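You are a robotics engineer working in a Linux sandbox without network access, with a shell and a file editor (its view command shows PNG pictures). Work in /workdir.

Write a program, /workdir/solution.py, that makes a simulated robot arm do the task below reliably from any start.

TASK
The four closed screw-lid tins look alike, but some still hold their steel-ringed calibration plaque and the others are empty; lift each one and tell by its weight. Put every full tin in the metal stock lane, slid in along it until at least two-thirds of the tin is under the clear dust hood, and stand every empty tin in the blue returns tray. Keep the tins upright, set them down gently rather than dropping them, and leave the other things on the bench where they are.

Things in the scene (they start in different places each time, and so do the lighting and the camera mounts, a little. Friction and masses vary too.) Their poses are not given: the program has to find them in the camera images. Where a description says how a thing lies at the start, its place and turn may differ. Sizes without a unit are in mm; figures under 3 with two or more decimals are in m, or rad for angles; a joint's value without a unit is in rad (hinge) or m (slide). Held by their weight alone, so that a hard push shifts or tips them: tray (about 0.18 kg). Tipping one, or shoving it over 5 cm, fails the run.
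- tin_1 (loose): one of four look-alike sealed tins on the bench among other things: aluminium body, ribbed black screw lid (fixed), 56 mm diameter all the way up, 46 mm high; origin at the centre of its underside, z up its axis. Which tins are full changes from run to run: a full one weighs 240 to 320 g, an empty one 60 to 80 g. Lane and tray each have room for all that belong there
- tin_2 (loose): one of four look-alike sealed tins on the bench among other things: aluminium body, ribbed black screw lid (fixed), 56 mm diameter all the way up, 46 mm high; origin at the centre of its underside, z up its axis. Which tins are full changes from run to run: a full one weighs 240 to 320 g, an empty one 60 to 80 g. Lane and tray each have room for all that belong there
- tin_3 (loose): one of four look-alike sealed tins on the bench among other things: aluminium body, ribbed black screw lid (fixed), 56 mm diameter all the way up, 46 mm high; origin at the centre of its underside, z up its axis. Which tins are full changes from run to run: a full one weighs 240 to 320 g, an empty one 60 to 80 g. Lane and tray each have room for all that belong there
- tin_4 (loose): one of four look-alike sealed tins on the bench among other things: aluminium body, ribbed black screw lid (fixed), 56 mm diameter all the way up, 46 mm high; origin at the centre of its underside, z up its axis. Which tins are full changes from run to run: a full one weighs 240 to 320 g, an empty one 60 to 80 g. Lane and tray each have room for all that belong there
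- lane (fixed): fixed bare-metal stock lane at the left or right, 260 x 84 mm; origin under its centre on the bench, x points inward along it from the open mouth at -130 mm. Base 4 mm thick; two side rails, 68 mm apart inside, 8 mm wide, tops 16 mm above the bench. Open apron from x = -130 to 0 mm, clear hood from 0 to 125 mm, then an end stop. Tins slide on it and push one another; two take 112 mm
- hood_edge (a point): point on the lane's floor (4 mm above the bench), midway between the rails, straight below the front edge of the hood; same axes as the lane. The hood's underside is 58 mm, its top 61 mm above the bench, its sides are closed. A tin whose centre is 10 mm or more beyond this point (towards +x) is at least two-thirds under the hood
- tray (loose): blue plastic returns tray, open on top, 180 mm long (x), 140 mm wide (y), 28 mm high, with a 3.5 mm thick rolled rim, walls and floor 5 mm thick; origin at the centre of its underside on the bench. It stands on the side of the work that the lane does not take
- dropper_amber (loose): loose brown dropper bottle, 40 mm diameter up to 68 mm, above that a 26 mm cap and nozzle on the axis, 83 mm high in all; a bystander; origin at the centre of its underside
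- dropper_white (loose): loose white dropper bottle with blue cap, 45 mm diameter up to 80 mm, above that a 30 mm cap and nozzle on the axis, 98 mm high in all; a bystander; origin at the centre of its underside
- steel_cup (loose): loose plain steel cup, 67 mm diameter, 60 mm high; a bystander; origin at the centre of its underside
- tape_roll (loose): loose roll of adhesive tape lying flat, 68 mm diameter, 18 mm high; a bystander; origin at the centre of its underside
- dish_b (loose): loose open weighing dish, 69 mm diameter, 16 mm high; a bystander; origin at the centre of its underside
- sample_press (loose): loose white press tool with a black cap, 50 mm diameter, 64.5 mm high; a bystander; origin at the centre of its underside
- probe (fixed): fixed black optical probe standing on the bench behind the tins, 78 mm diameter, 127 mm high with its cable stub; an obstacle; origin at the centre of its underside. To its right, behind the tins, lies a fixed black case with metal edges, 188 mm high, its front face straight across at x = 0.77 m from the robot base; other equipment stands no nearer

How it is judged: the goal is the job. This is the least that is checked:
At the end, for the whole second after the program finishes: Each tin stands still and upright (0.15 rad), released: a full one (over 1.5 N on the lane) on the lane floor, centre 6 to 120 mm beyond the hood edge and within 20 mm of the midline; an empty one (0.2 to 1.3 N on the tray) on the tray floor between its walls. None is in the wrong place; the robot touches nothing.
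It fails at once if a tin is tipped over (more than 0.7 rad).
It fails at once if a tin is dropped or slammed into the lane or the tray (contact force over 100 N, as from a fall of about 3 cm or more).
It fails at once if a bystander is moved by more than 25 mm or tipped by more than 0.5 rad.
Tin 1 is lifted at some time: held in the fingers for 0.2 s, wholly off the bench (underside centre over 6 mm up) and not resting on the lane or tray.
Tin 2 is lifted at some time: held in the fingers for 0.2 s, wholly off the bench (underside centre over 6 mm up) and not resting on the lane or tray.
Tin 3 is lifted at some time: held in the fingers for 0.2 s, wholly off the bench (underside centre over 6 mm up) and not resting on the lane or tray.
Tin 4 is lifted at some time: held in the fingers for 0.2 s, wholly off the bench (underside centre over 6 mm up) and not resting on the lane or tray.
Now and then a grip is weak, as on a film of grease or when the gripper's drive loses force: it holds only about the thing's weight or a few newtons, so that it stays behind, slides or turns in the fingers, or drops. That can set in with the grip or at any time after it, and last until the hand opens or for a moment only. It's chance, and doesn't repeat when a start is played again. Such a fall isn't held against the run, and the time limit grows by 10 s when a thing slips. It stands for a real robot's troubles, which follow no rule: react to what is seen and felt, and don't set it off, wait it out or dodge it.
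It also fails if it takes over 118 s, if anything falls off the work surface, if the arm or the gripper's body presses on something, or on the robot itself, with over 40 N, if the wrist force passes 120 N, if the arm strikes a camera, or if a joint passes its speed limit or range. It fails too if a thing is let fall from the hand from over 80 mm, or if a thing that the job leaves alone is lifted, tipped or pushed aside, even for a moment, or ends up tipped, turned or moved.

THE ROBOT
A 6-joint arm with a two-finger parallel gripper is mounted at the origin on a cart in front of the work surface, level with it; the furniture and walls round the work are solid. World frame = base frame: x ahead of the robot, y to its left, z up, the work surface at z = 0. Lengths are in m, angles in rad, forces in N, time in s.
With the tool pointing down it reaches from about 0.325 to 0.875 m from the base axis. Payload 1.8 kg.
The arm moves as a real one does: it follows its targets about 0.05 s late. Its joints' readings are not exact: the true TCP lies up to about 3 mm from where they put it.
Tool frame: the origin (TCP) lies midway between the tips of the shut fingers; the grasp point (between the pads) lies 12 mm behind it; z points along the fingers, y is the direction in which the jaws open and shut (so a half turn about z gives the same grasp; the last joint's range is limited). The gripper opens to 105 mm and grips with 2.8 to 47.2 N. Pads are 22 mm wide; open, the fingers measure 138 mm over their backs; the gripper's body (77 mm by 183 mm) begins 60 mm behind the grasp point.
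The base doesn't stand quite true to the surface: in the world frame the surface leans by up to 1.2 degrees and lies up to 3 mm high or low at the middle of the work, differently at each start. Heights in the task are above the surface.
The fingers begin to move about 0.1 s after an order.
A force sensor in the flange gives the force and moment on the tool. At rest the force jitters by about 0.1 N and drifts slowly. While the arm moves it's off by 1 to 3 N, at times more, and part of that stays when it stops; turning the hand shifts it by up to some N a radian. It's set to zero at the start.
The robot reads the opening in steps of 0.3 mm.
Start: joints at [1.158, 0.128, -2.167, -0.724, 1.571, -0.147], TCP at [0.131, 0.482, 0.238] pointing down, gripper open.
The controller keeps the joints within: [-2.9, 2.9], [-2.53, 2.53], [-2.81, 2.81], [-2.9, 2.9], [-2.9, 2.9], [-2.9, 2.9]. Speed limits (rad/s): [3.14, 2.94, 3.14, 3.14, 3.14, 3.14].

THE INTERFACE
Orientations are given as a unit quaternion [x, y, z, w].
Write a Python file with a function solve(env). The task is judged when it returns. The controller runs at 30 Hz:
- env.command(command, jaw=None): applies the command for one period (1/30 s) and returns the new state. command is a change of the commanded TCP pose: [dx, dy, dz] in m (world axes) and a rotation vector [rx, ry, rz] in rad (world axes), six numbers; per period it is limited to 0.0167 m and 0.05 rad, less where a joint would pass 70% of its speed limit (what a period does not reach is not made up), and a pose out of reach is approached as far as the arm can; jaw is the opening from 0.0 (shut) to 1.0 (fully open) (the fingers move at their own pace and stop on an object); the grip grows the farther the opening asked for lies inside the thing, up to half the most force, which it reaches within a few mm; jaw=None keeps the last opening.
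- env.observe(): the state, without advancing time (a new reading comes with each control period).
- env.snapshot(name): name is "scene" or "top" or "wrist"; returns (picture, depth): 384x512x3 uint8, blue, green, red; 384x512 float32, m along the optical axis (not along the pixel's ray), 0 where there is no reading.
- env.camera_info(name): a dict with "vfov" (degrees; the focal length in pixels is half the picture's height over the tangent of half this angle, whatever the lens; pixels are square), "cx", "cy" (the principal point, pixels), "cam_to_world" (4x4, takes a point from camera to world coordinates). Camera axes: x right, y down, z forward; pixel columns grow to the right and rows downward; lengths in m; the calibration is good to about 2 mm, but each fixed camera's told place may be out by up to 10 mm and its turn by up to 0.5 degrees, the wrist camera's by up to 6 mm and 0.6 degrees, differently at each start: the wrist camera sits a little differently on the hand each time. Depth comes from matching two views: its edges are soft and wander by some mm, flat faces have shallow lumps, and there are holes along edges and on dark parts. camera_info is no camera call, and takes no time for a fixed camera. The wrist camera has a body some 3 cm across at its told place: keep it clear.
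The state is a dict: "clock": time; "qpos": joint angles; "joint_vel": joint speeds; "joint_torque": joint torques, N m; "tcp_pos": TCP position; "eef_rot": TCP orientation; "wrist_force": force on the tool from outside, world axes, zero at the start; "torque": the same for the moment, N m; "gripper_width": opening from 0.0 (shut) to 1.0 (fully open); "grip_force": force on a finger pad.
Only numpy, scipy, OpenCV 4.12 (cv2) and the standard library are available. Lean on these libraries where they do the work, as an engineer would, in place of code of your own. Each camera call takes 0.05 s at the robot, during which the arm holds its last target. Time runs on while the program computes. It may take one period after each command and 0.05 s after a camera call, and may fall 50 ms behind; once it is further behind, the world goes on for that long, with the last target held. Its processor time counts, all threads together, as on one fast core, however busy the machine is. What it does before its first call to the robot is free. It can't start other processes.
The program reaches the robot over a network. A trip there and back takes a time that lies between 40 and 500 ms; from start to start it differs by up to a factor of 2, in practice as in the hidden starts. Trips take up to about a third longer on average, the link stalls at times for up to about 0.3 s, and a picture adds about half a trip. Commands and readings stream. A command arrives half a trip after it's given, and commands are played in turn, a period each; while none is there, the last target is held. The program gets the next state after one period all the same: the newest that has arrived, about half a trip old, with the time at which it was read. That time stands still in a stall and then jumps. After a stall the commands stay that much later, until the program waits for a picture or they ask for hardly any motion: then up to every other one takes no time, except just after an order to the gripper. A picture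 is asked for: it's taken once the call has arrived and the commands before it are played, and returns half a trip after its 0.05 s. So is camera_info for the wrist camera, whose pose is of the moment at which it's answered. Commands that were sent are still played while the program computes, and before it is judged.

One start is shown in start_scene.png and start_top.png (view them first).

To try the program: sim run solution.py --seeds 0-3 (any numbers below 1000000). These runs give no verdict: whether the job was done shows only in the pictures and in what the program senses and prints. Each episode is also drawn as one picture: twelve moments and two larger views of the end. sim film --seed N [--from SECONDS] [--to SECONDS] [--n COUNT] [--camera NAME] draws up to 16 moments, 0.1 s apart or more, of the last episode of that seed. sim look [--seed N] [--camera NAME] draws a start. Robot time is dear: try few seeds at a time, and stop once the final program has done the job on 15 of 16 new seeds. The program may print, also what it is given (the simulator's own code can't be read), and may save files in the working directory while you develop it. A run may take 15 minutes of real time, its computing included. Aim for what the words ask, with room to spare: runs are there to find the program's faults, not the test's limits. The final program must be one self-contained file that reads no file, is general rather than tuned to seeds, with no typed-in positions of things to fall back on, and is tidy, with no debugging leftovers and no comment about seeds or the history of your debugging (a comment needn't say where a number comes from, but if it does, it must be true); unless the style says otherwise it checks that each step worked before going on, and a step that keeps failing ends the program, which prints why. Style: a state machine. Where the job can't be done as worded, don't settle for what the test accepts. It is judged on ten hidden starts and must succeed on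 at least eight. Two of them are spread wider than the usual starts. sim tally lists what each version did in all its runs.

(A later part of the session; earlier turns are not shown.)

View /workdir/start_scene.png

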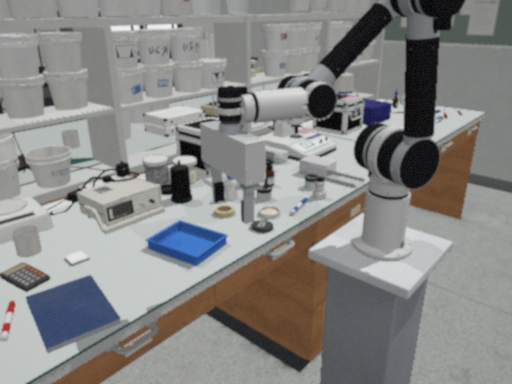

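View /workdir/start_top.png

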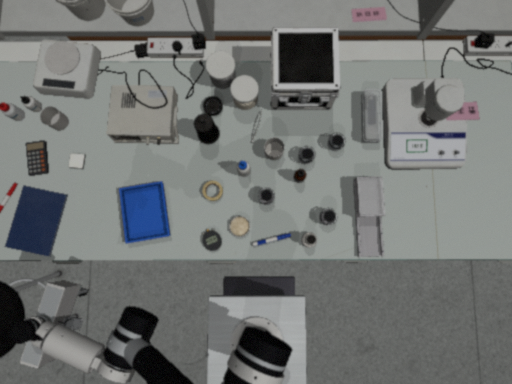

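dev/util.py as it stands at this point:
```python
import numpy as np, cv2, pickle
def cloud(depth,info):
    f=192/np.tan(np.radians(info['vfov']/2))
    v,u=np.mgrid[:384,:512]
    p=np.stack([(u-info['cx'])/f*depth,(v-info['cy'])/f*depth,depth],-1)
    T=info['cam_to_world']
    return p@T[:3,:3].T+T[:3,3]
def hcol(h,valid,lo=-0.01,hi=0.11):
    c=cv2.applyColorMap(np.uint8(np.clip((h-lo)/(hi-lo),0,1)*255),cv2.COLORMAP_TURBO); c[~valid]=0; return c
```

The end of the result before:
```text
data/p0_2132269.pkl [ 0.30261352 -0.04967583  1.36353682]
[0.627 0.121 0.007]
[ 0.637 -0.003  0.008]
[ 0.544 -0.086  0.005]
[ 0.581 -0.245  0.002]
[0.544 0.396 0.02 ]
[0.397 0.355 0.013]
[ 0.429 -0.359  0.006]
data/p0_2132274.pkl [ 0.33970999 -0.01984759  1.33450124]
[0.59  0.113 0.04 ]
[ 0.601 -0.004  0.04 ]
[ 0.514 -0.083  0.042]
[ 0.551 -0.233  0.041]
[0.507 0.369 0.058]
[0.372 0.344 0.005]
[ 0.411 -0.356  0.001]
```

```bash
cd /workdir; cat > dev/p1.py <<'E'
import numpy as np, pickle, time
from scipy.spatial.transform import Rotation as R
def down(yaw): return R.from_euler('z',yaw)*R.from_euler('x',np.pi)
class A:
    def __init__(s,env):
        s.env=env; s.s=env.observe(); s.p=s.s['tcp_pos'].copy(); s.r=R.from_quat(s.s['eef_rot']); s.log=[]; s.tag=''; s.pics=[]; s.jaw=1.0
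    def step(s,p,r):
        s.s=s.env.command(np.r_[p-s.p,(r*s.r.inv()).as_rotvec()],s.jaw); s.p=p; s.r=r
        s.log.append(dict(s.s,cmd=p.copy(),tag=s.tag,jaw=s.jaw))
    def wait(s,t):
        for _ in range(int(t*30)): s.step(s.p,s.r)
    def move(s,p,yaw,v=0.3,w=1.0,tmin=0.4):
        p0,r0=s.p.copy(),s.r; rv=(down(yaw)*r0.inv()).as_rotvec(); p=np.array(p,float)
        T=max(tmin,1.57*np.linalg.norm(p-p0)/v,1.57*np.linalg.norm(rv)/w); n=int(T*30)
        for i in range(1,n+1):
            a=.5-.5*np.cos(np.pi*i/n); s.step(p0+a*(p-p0),R.from_rotvec(rv*a)*r0)
    def pic(s,tag,name='wrist'):
        s.wait(.25); im=s.env.snapshot(name); info=s.env.camera_info(name); st=s.env.observe()
        s.pics.append(dict(tag=tag,name=name,im=im[0],dep=im[1],info=info,s=st)); print(tag,round(st['clock'],2),(st['tcp_pos']-s.p).round(4),st['wrist_force'].round(2))
def solve(env):
    a=A(env); a.pic('top','top'); a.pic('start')
    try:
        a.tag='mv'; a.move([.42,.35,.20],0.15); a.pic('lane_hi'); a.pic('sc','scene')
        a.move([.38,.345,.10],0.15); a.pic('lane_lo'); a.pic('sc','scene')
        a.jaw=0;a.wait(1.2);a.pic('lane_shut'); a.pic('sc','scene'); a.jaw=1; a.wait(1.)
        a.move([.45,.3,.20],0.15)
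        a.move([.55,0.0,.20],0.0); a.pic('mid_hi')
        a.move([.55,0.0,.20],-1.5); a.pic('mid_hi2')
        a.move([.42,-.35,.16],-0.7); a.pic('tray')
        a.move([.551,-.233,.12],0); a.pic('tin')
        a.move([.551,-.233,.07],0); a.pic('tin2')
        for k,(dz,v) in enumerate([(.012,.03),(.012,.03),(.03,.1)]):
            a.tag='idle';a.wait(1.2); a.tag='up'; a.move(a.p+[0,0,dz],0,v=v); a.tag='idle';a.wait(1.2); a.tag='dn'; a.move(a.p-[0,0,dz],0,v=v)
        a.tag='mv'; a.move([.551,-.233,.024],0,v=.1); a.tag='idle'; a.wait(1.2); a.pic('around')
        a.tag='grip'; a.jaw=.4; a.wait(2.); a.pic('grip')
        a.tag='up'; a.move(a.p+[0,0,.012],0,v=.03); a.tag='idle'; a.wait(1.5)
        a.tag='grip0'; a.jaw=0; a.wait(1.)
        a.tag='up'; a.move(a.p+[0,0,.05],0,v=.1); a.tag='idle'; a.wait(1.); a.pic('held')
        a.tag='dn'; a.move(a.p-[0,0,.057],0,v=.1); a.wait(.5)
        a.tag='touch'
        for i in range(60):
            a.step(a.p-[0,0,.004/30],a.r)
            if a.s['wrist_force'][2]>10: break
        a.wait(1); a.tag='open'; a.jaw=.7; a.wait(1.5)
    finally:
        pickle.dump((a.log,a.pics),open('data/p1.pkl','wb'))
E
sim run dev/p1.py --seeds 1
```

```text
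seed 1: ran (53.68 s)
  peaks (forces smoothed over 0.04 s; joint_speed as a share of its limit): {'wrist_N': 13.07, 'joint_speed': 0.4}
  printed:
    top 0.54 [ 0. -0. -0.] [ 0.16  0.34 -0.08]
    start 1.51 [ 0. -0. -0.] [-0.03  0.14  0.35]
    lane_hi 4.28 [0.0007 0.0002 0.0015] [-4.01  0.27 -0.53]
    sc 5.0 [0.0007 0.0001 0.0006] [-4.   -0.37 -0.24]
    lane_lo 6.53 [0.0005 0.0006 0.001 ] [-3.93  0.3  -0.35]
    sc 7.2 [0.0004 0.0005 0.001 ] [-3.66  0.03  0.01]
    lane_shut 9.38 [0.0004 0.0005 0.001 ] [-3.88  0.12  0.09]
    sc 10.07 [0.0004 0.0005 0.0011] [-3.56  0.12  0.2 ]
    mid_hi 14.32 [ 0.0003 -0.0002  0.0013] [-4.06  1.   -0.14]
    mid_hi2 17.64 [0.0002 0.0007 0.0005] [-4.7   5.06 -0.21]
    tray 20.55 [0.0002 0.0006 0.0009] [-5.21  2.37 -0.48]
    tin 22.61 [0.0007 0.0005 0.0002] [-4.18  0.23  0.38]
    tin2 23.96 [0.0002 0.0007 0.0004] [-3.33  0.47 -0.36]
    around 37.35 [ 0.     -0.0002  0.0009] [-4.15  0.06  0.31]
    grip 40.34 [ 0.     -0.0002  0.001 ] [-4.21  0.91  0.7 ]
    held 46.23 [0.0002 0.0009 0.0007] [-4.09  0.24 -2.51]
seed 1 drawn, picture: /workdir/pics/film_3_1.png
1 run
```

```bash
cd /workdir; python3 -c "import matplotlib; print(matplotlib.__version__)"; cat > dev/v2.py <<'E'
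import sys,glob; sys.path.insert(0,'dev')
from util import *
log,pics=pickle.load(open('data/p1.pkl','rb'))
t=[]
for p in pics:
    if p['name']=='wrist' and p['tag']!='start':
        P=cloud(p['dep'],p['info']); im=p['im'].copy(); cv2.putText(im,p['tag'],(5,20),0,.7,(0,0,255),2)
        t.append(np.hstack([im,hcol(P[...,2],p['dep']>0)]))
print(len(t))
t.append(t[0]*0)
cv2.imwrite('m.png',np.vstack([np.hstack(t[i:i+2]) for i in range(0,6,2)]))
cv2.imwrite('m2.png',np.vstack([np.hstack(t[i:i+2]) for i in range(6,12,2)]))
sc=[p['im'] for p in pics if p['name']=='scene']
cv2.imwrite('m3.png',np.hstack([cv2.resize(s[80:300,120:320],None,fx=3,fy=3,interpolation=cv2.INTER_CUBIC) for s in sc]))
E
python3 dev/v2.py
```

View /workdir/m.png

View /workdir/m2.png

View /workdir/m3.png

```text
11
Traceback (most recent call last):
  File "<string>", line 1, in <module>
    import matplotlib; print(matplotlib.__version__)
    ^^^^^^^^^^^^^^^^^
ModuleNotFoundError: No module named 'matplotlib'
```

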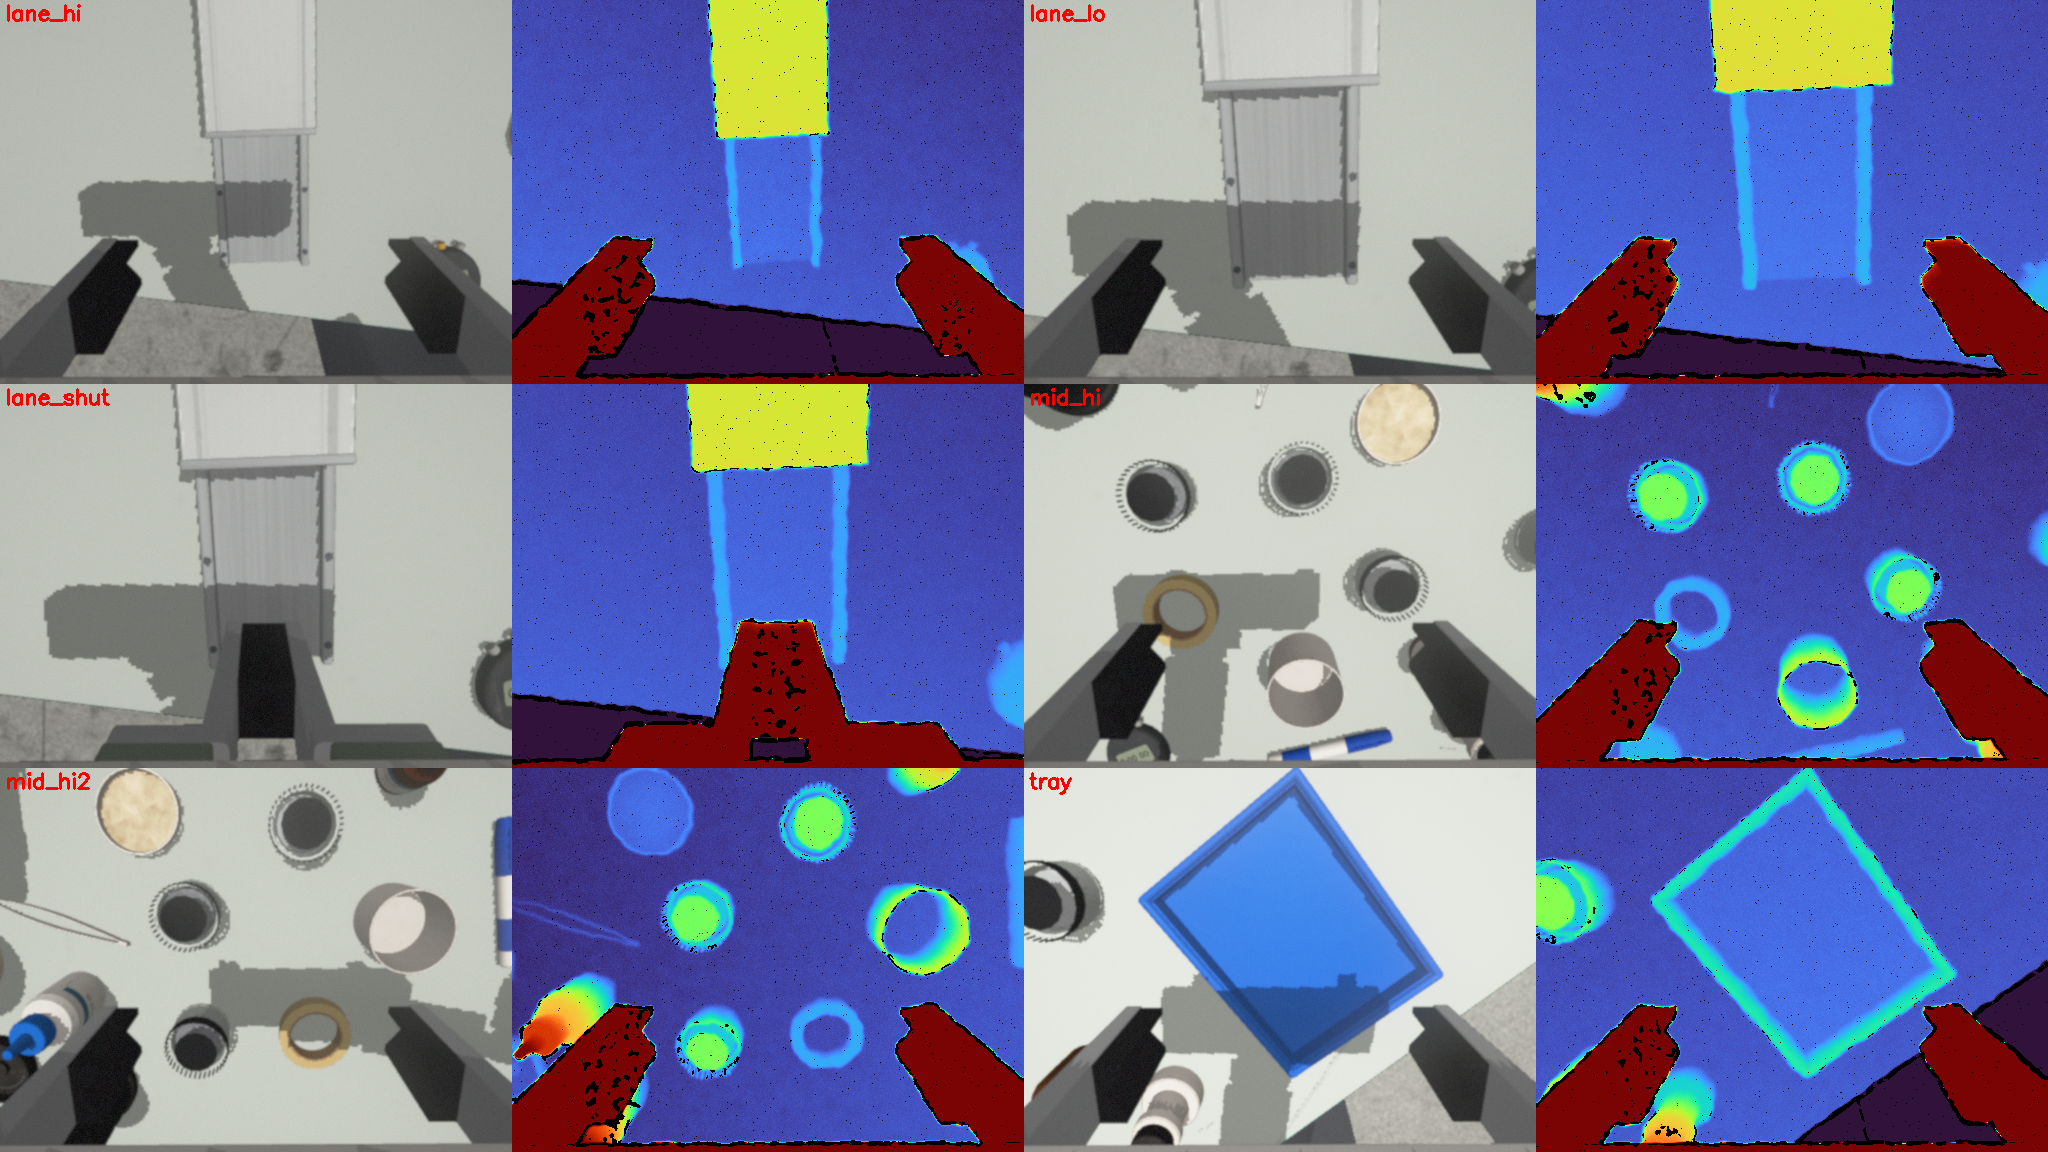

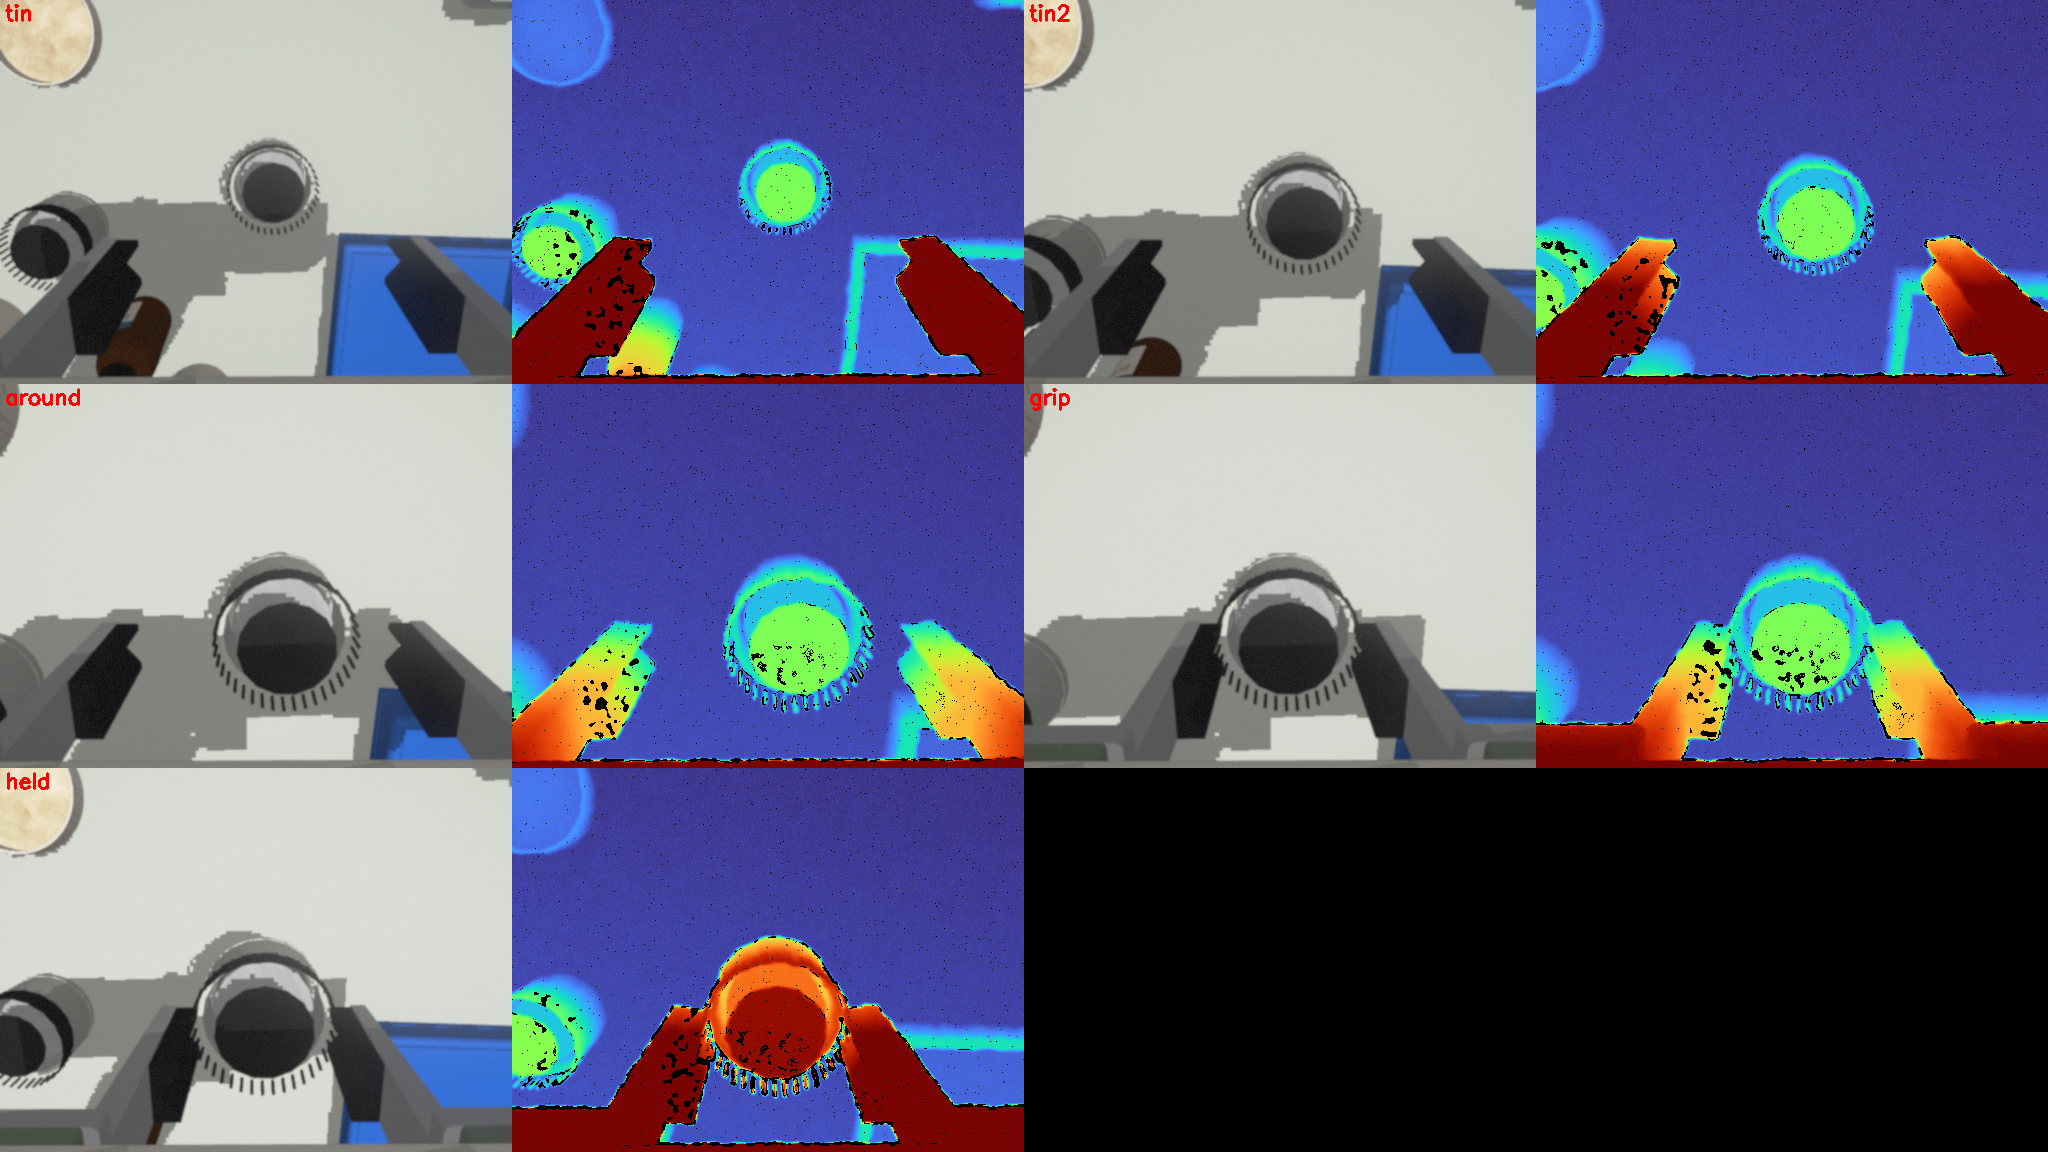

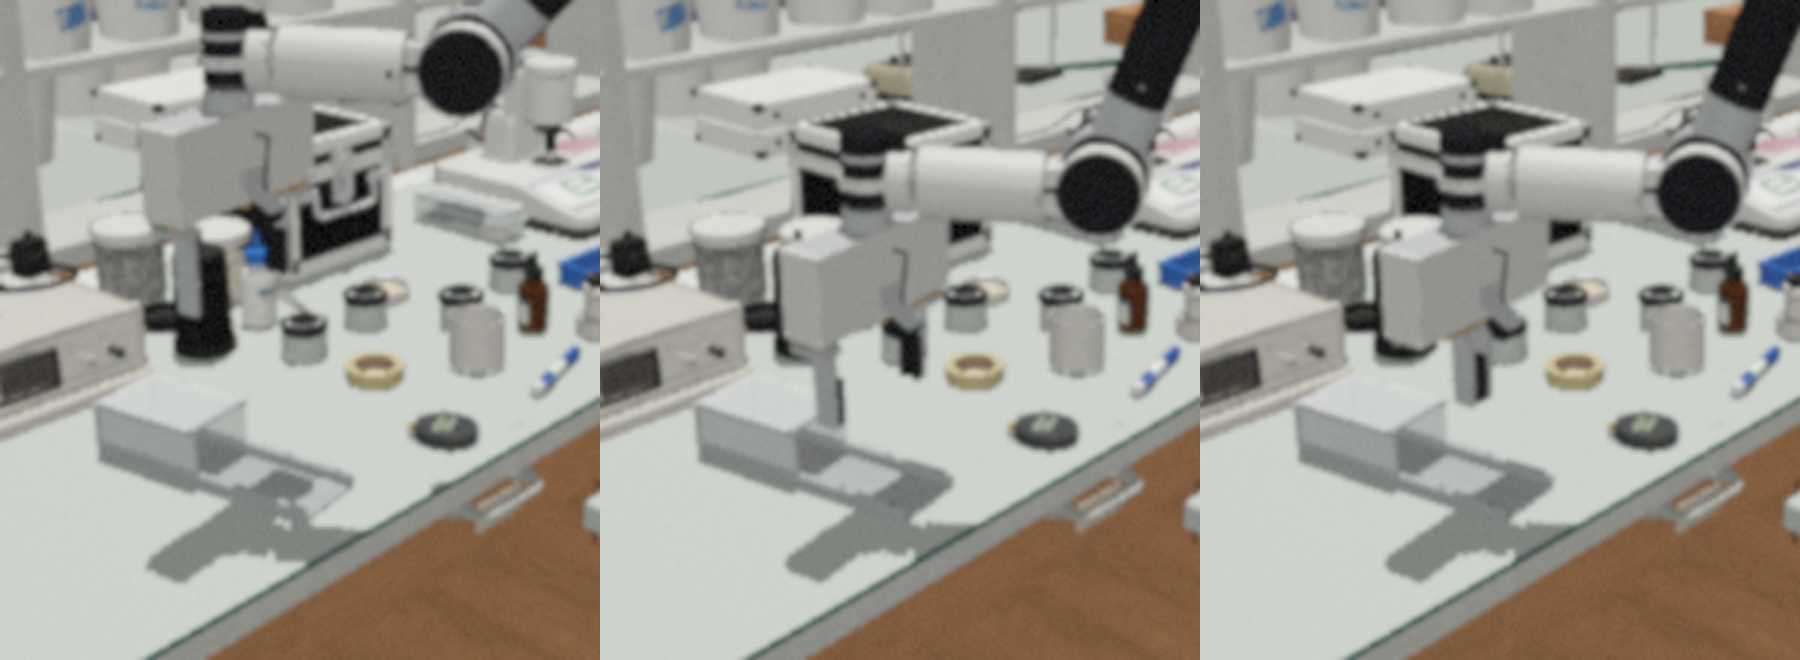

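```bash
cd /workdir; cat >> dev/util.py <<'E'
def plot(t,series,fn,W=1800,H=200,marks=None):
    out=[]
    for name,y in series:
        y=np.array(y,float); im=np.full((H,W,3),255,np.uint8); lo,hi=np.nanmin(y),np.nanmax(y); hi+=1e-9
        X=((np.array(t)-t[0])/(t[-1]-t[0])*(W-60)+55)
        for g in np.linspace(lo,hi,5):
            Y=int(H-10-(g-lo)/(hi-lo)*(H-25)); cv2.line(im,(55,Y),(W,Y),(220,220,220)); cv2.putText(im,'%.3g'%g,(0,Y+4),0,.4,(0,0,0))
        for s in range(int(t[0])+1,int(t[-1])+1):
            x=int((s-t[0])/(t[-1]-t[0])*(W-60)+55); cv2.line(im,(x,0),(x,H),(235,235,235)); cv2.putText(im,str(s),(x,H-1),0,.3,(0,0,0))
        Y=H-10-(y-lo)/(hi-lo)*(H-25)
        cv2.polylines(im,[np.int32(np.c_[X,Y])],False,(200,0,0)); cv2.putText(im,name,(60,12),0,.5,(0,0,200))
        out.append(im)
    cv2.imwrite(fn,np.vstack(out))
E
cat > dev/v3.py <<'E'
import sys,glob; sys.path.insert(0,'dev')
from util import *
from scipy.spatial.transform import Rotation as R
log,pics=pickle.load(open('data/p1.pkl','rb'))
g=lambda k:np.array([l[k] for l in log])
t=g('clock')
plot(t,[('z',g('tcp_pos')[:,2]),('fz',g('wrist_force')[:,2].clip(-4,3)),('fx',g('wrist_force')[:,0]),('w',g('gripper_width')*105),('gf',g('grip_force')),('j2',g('joint_torque')[:,1]),('j4',g('joint_torque')[:,3])],'m.png')
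for l in log[-120::3]: print(l['tag'],round(l['clock'],2),(l['cmd'][2]*1e3).round(2),(l['tcp_pos'][2]*1e3).round(2),l['wrist_force'].round(2),round(l['gripper_width']*105,1),round(l['grip_force'],1))
ims=[]
for p in pics:
    if p['tag'] in('lane_hi','lane_shut','held'):
        s=p['s'];T=np.eye(4);T[:3,:3]=R.from_quat(s['eef_rot']).as_matrix();T[:3,3]=s['tcp_pos']
        P=cloud(p['dep'],dict(p['info'],cam_to_world=np.linalg.inv(T)@p['info']['cam_to_world']))[p['dep']>0]
        P=P[P[:,2]<.03]
        row=[]
        for a,b in[(1,2),(0,2),(1,0)]:
            im=np.full((560,640,3),255,np.uint8)
            for k in range(-8,9): cv2.line(im,(320+40*k,0),(320+40*k,560),(200,200,200) if k else (0,0,255)); cv2.line(im,(0,400+40*k),(640,400+40*k),(200,200,200) if k else (0,0,255))
            u=np.int32(P[:,a]*4000+320);v=np.int32(P[:,b]*4000+400);m=(u>=0)&(u<640)&(v>=0)&(v<560); im[v[m],u[m]]=0; row.append(im)
        ims.append(np.hstack(row))
cv2.imwrite('m2.png',np.vstack(ims))
E
python3 dev/v3.py
```

View /workdir/m.png

View /workdir/m2.png

```text
touch 48.12 26.87 28.03 [-4.11  0.36 -1.9 ] 55.3 23.6
touch 48.23 26.47 28.96 [-3.73  0.43 -1.83] 55.3 23.6
touch 48.32 26.07 29.27 [-3.91  0.31 -2.05] 55.3 23.6
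touch 48.43 25.67 29.45 [-4.22  0.34 -2.25] 55.3 23.6
touch 48.53 25.27 29.66 [-3.87  0.21 -1.89] 55.3 23.6
touch 48.64 24.87 29.82 [-3.94 -0.06 -2.17] 55.3 23.6
touch 48.73 24.47 28.81 [-4.47 -0.08 -2.18] 55.3 23.6
touch 48.83 24.07 27.22 [-4.01  0.09 -2.08] 55.3 23.6
touch 48.92 23.67 26.16 [-3.98  0.47 -1.97] 55.3 23.6
touch 49.04 23.27 25.41 [-3.69 -0.76 -1.53] 55.3 23.6
touch 49.14 22.87 25.25 [-3.96 -0.44 -1.32] 55.3 23.6
touch 49.22 22.47 25.22 [-3.79 -0.07 -1.57] 55.3 23.6
touch 49.33 22.07 24.95 [-4.52  0.27  0.76] 55.3 23.6
touch 49.43 21.67 24.95 [-4.9   0.02  3.89] 55.3 23.6
touch 49.53 21.27 24.87 [-5.1   1.07  7.51] 55.3 23.6
touch 49.63 21.0 24.84 [-6.23  1.1   9.92] 55.3 23.6
touch 49.73 21.0 24.84 [-5.86  0.57  9.61] 55.3 23.6
touch 49.84 21.0 24.81 [-5.78  1.17 12.03] 55.3 23.6
touch 49.93 21.0 24.78 [-6.19  1.43 13.26] 55.3 23.6
touch 50.04 21.0 24.79 [-6.71  1.6  13.45] 55.3 23.6
touch 50.12 21.0 24.78 [-6.69  1.02 13.07] 55.3 23.6
touch 50.19 21.0 24.8 [-6.69  1.4  13.31] 55.3 23.6
touch 50.34 21.0 24.8 [-6.49  1.35 12.95] 55.3 23.6
touch 50.42 21.0 24.78 [-6.34  1.27 13.3 ] 55.3 23.6
touch 50.54 21.0 24.78 [-6.58  1.66 13.21] 55.3 23.6
open 50.62 21.0 24.79 [-6.32  1.6  13.54] 55.3 23.6
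open 50.73 21.0 24.82 [-6.33  1.32 13.33] 55.3 23.6
open 50.83 21.0 24.78 [-6.47  1.36 13.16] 55.3 23.6
open 50.92 21.0 24.8 [-6.59  1.41 13.15] 55.3 23.6
open 51.04 21.0 24.36 [-3.41 -0.31  1.82] 60.6 0.0
open 51.14 21.0 23.39 [-4.42  0.19 -0.64] 71.7 0.0
open 51.24 21.0 23.17 [-4.04 -0.01 -0.02] 73.2 0.0
open 51.34 21.0 23.18 [-4.14  0.12  0.09] 73.5 0.0
open 51.43 21.0 23.14 [-4.1   0.09  0.38] 73.5 0.0
open 51.53 21.0 22.98 [-3.54 -0.36  0.35] 73.5 0.0
open 51.6 21.0 22.65 [-4.45  0.3   0.21] 73.5 0.0
open 51.74 21.0 22.48 [-4.08  0.29  0.44] 73.5 0.0
open 51.84 21.0 22.4 [-3.86 -0.06  0.96] 73.5 0.0
open 51.92 21.0 22.38 [-3.98  0.56  0.17] 73.5 0.0
open 52.03 21.0 22.3 [-3.74  0.27  0.64] 73.5 0.0
```

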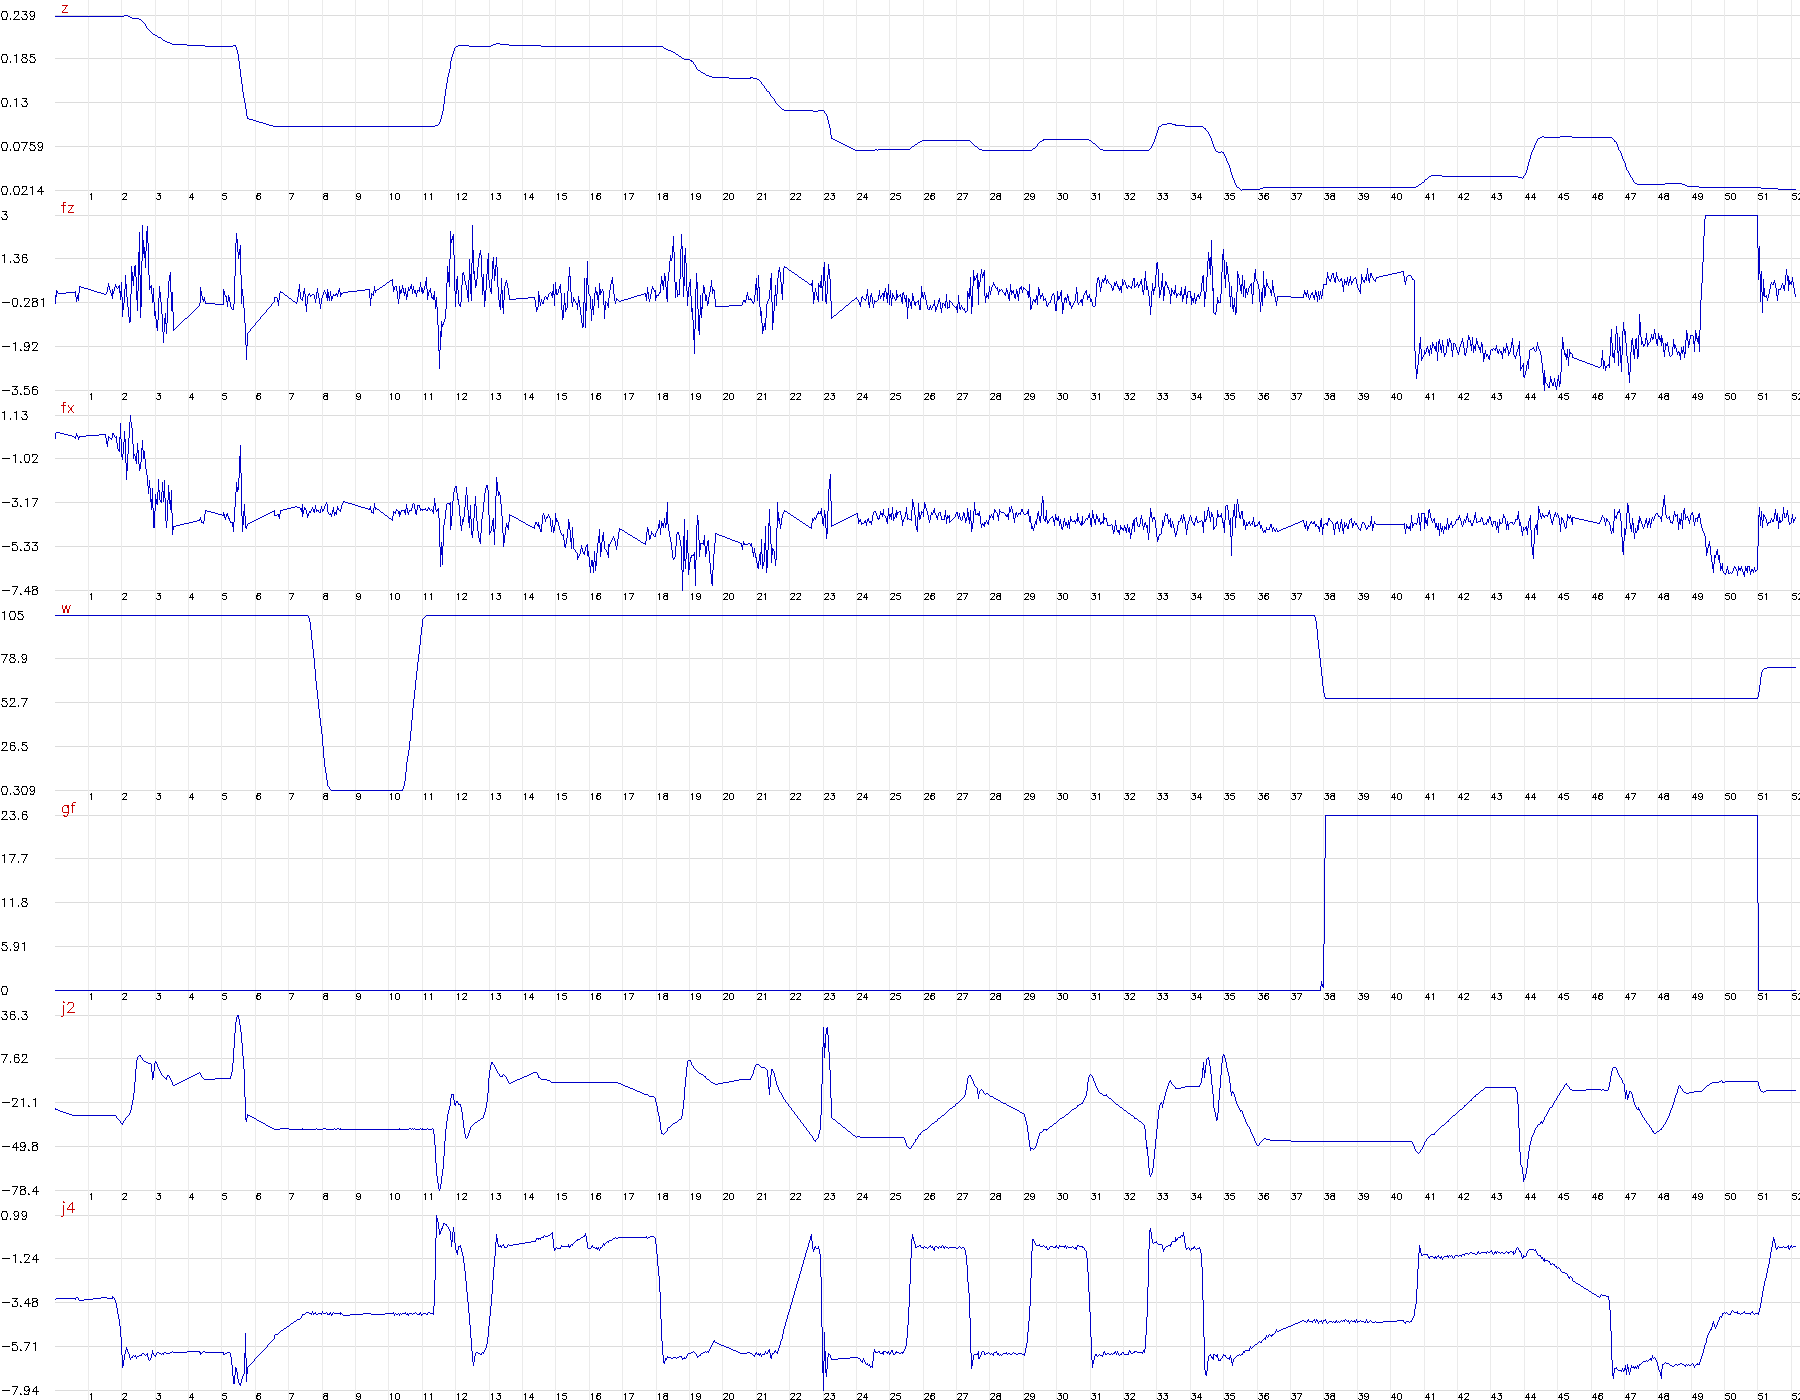

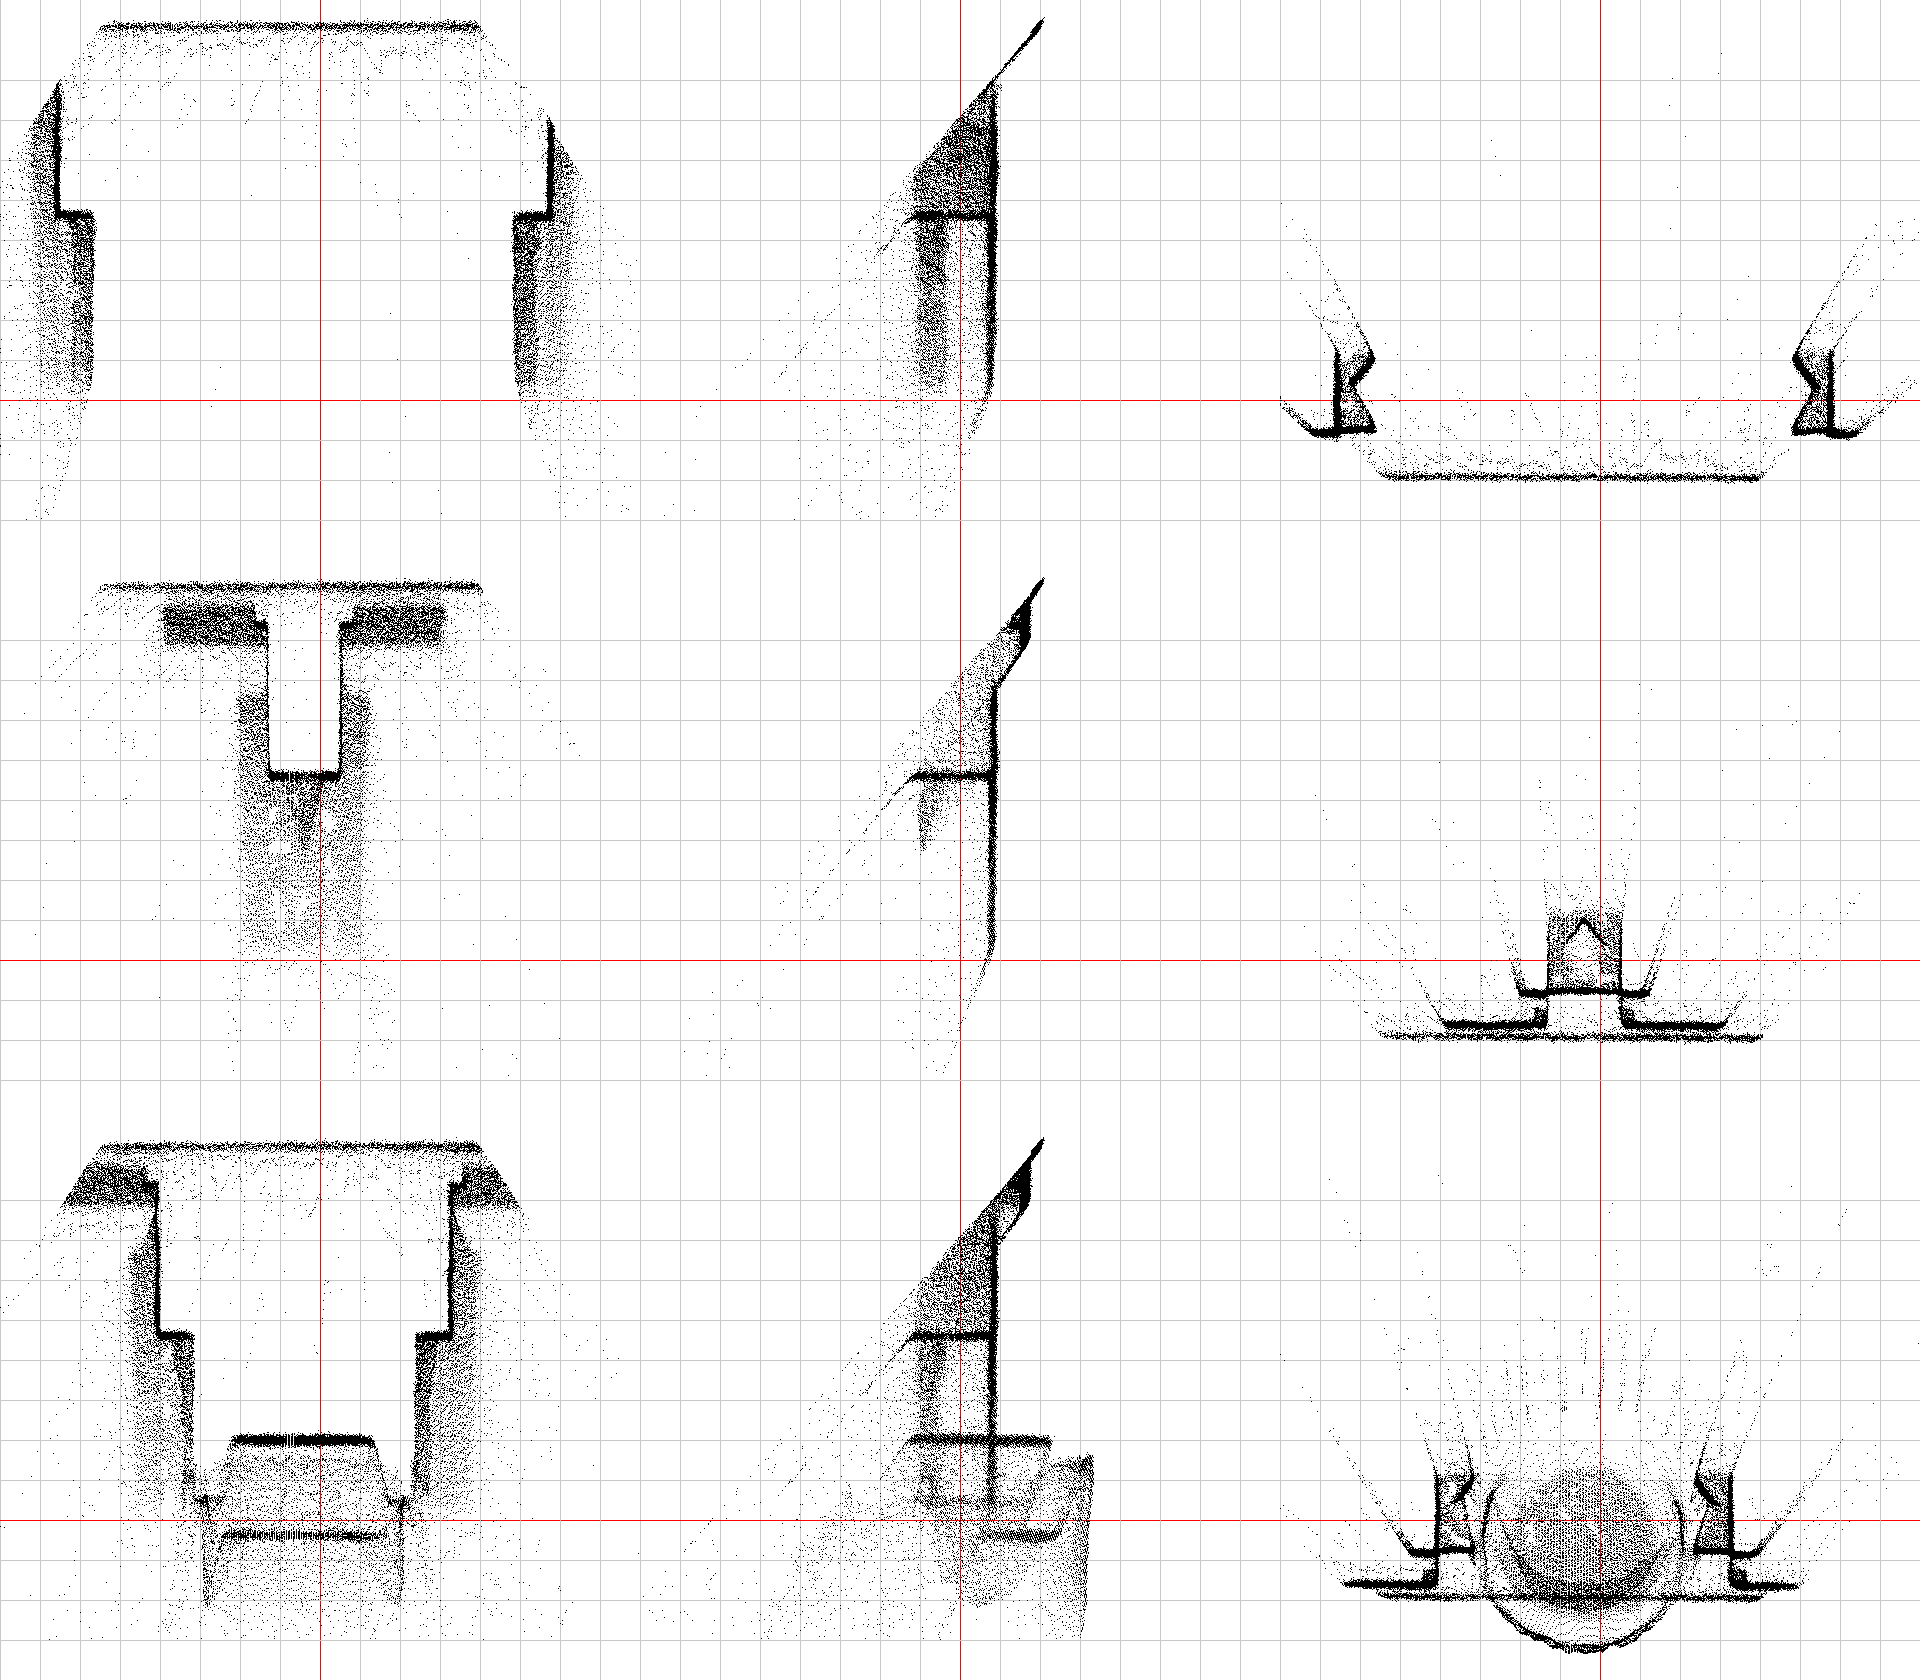

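```bash
cd /workdir; cat > dev/v4.py <<'E'
import sys,glob; sys.path.insert(0,'dev')
from util import *
from scipy.spatial.transform import Rotation as R
log,pics=pickle.load(open('data/p1.pkl','rb'))
# force segments
import itertools
for k,g in itertools.groupby(log,key=lambda l:l['tag']):
    g=list(g)
    if k in('idle','grip','grip0','open'):
        f=np.array([l['wrist_force'][2] for l in g[-18:]]); print(k,round(g[-1]['clock'],1),f.mean().round(2),f.std().round(2))
def Tof(s):
    T=np.eye(4);T[:3,:3]=R.from_quat(s['eef_rot']).as_matrix();T[:3,3]=s['tcp_pos'];return T
def calib(P):
    off=np.zeros(3)
    for gate in(.008,.004,.002,.0015):
        x,y,z=(P-off).T; ay=abs(y)
        m=(z>-.075)&(z<-.052)&(abs(x)<.007)&(abs(ay-.0615)<gate+.002)
        l,r=np.median(y[m&(y>0)]),np.median(y[m&(y<0)]); off[1]+=(l+r)/2
        x,y,z=(P-off).T; ay=abs(y)
        m2=(z>-.07)&(z<-.02)&(ay>.0625)&(ay<.068)&(abs(x-.011)<gate); off[0]+=np.median(x[m2])-.011
        x,y,z=(P-off).T
        m3=(ay>.055)&(ay<.060)&(abs(x)<.008)&(abs(z+.045)<gate); off[2]+=np.median(z[m3])+.045
    return off,l-r,m.sum(),m2.sum(),m3.sum()
ws=[p for p in pics if p['name']=='wrist']
for f in sorted(glob.glob('data/p0_*')):
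    d=pickle.load(open(f,'rb')); ws.append(dict(tag=f[-8:],im=d['wrist'][0][0],dep=d['wrist'][0][1],info=d['wrist'][1],s=d['s']))
for p in ws:
    T=Tof(p['s']); X=np.linalg.inv(T)@p['info']['cam_to_world']
    Pt=cloud(p['dep'],dict(p['info'],cam_to_world=X))[p['dep']>0]
    P=cloud(p['dep'],p['info'])
    Q=P[(p['dep']>0)&(abs(P[...,2])<.02)]
    for t in [.01,.005,.003,.002]:
        A=np.c_[Q[:,:2]-T[:2,3],np.ones(len(Q))]; c=np.linalg.lstsq(A,Q[:,2],rcond=None)[0]; r=Q[:,2]-A@c; Q=Q[abs(r)<t]
    print(p['tag'],T[:3,3].round(3),'plane',c.round(4),r.std().round(4),end=' ')
    if p['s']['gripper_width']>.99:
        o=calib(Pt[Pt[:,2]<.01]); print((o[0]*1e3).round(2),o[1:],end='')
        g=p['im'].astype(float).mean(2)
        if p['tag']=='lane_hi' or p['tag'].endswith('pkl'):
            f=192/np.tan(np.radians(p['info']['vfov']/2)); 
            tip=np.linalg.inv(X)@np.r_[np.array([.011,-.056,0])+o[0],1]; u,v=tip[:2]/tip[2]*f+[p['info']['cx'],p['info']['cy']]
            print('\n  tip',u,v,int(v)-5,g[int(v)-5:int(v)+6,int(u)].round())
    print()
    h=P[...,2]-(P[...,:2]-T[:2,3])@c[:2]-c[2]
    if p['tag'].startswith('lane'):
        m=(abs(h-.061)<.003)&(p['dep']>0); m=cv2.morphologyEx(np.uint8(m),cv2.MORPH_OPEN,np.ones((3,3)))>0
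        print('   hood',np.median(h[m]),cv2.minAreaRect(np.float32(P[m][:,:2]*1e3)))
        m=(abs(h-.016)<.003)&(p['dep']>0)&(abs(P[...,1]-.35)<.08); m=cv2.morphologyEx(np.uint8(m),cv2.MORPH_OPEN,np.ones((3,3)))>0
        print('   rails',np.median(h[m]),cv2.minAreaRect(np.float32(P[m][:,:2]*1e3)))
E
python3 dev/v4.py
```

```text
idle 25.2 -0.06 0.21
idle 27.0 -0.35 0.17
idle 28.8 0.11 0.16
idle 30.6 -0.22 0.23
idle 32.3 0.36 0.14
idle 34.0 0.05 0.21
idle 36.6 0.1 0.36
grip 39.6 0.6 0.2
idle 42.5 -1.94 0.22
grip0 43.5 -2.12 0.16
idle 45.5 -2.64 0.57
open 52.1 0.34 0.27
start [0.131 0.482 0.238] plane [-0.02   -0.0057  0.0038] 0.0011 [-2.61 -3.9  -0.96] (np.float64(0.12326357832403925), np.int64(2713), np.int64(2719), np.int64(1131))
lane_hi [0.421 0.35  0.202] plane [-0.021   0.0048  0.0001] 0.0009 [-2.63 -4.02 -0.94] (np.float64(0.12330596610689537), np.int64(2695), np.int64(2761), np.int64(998))
  tip 130.02689039664776 237.045887538579 232 [110. 112. 114. 139. 168. 179. 172. 138.  85.  37.  23.]

   hood 0.061196695874627255 ((497.40704345703125, 367.6676025390625), (95.21759796142578, 81.68937683105469), 10.842674255371094)
   rails 0.015516085009867429 ((382.17193603515625, 345.4691162109375), (122.83848571777344, 83.20683288574219), 10.455770492553711)
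lane_lo [0.381 0.346 0.101] plane [-0.0219  0.0041  0.0022] 0.001 [-2.57 -3.97 -0.98] (np.float64(0.12324192676790986), np.int64(2764), np.int64(2760), np.int64(1041))
   hood 0.06114051074630623 ((466.92919921875, 361.0416564941406), (40.329444885253906, 82.80494689941406), 10.271000862121582)
   rails 0.015582998653587313 ((381.9825134277344, 345.66839599609375), (129.1964874267578, 84.77335357666016), 10.681123733520508)
lane_shut [0.38  0.346 0.101] plane [-0.0221  0.0037  0.0006] 0.0009 
   hood 0.06114133990764005 ((467.8389587402344, 360.7711486816406), (37.82746124267578, 82.86973571777344), 9.418450355529785)
   rails 0.01561883424662909 ((384.5415344238281, 345.65228271484375), (129.3874969482422, 84.33769226074219), 10.618414878845215)
mid_hi [ 0.55  -0.     0.201] plane [-0.0192  0.0045 -0.0018] 0.0008 [-2.64 -3.94 -0.97] (np.float64(0.12339186084271508), np.int64(2684), np.int64(2770), np.int64(1077))
mid_hi2 [0.55  0.001 0.201] plane [-0.014   0.0044 -0.002 ] 0.0009 [-2.61 -3.96 -0.9 ] (np.float64(0.12316240951339745), np.int64(2730), np.int64(2793), np.int64(1088))
tray [ 0.42  -0.349  0.161] plane [-0.0137  0.0053  0.0008] 0.0012 [-2.62 -4.01 -0.97] (np.float64(0.12319248361957778), np.int64(2671), np.int64(2768), np.int64(1160))
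tin [ 0.552 -0.233  0.12 ] plane [-0.0204  0.0036 -0.0018] 0.0008 [-2.6  -3.93 -0.89] (np.float64(0.12332416536031386), np.int64(2716), np.int64(2686), np.int64(1087))
tin2 [ 0.551 -0.232  0.07 ] plane [-0.0192  0.0043 -0.0018] 0.0007 [-2.56 -4.02 -0.96] (np.float64(0.12337466955672813), np.int64(2730), np.int64(2799), np.int64(1130))
around [ 0.551 -0.233  0.025] plane [-0.0192  0.0041 -0.0016] 0.0007 [-2.6  -3.97 -0.93] (np.float64(0.12331625146661884), np.int64(2718), np.int64(2772), np.int64(1108))
grip [ 0.551 -0.233  0.025] plane [-0.0193  0.0042 -0.0016] 0.0007 
held [ 0.551 -0.232  0.087] plane [-0.0196  0.004  -0.0017] 0.0007 
2269.pkl [0.131 0.482 0.238] plane [0.0053 0.0136 0.0011] 0.0008 [-4.85  0.75  1.05] (np.float64(0.12355820286963455), np.int64(2416), np.int64(2433), np.int64(1080))
  tip 143.07083684823908 240.02076442431672 235 [155. 158. 167. 172. 168. 146.  95.  50.  33.  23.  32.]

2274.pkl [0.131 0.482 0.238] plane [-0.0196 -0.0056  0.0037] 0.0011 [-2.67 -3.98 -0.91] (np.float64(0.12331495827748945), np.int64(2739), np.int64(2719), np.int64(1052))
  tip 130.1231124485781 237.10201626261565 232 [184. 181. 184. 177. 177. 175. 174. 150. 103.  51.  29.]
```

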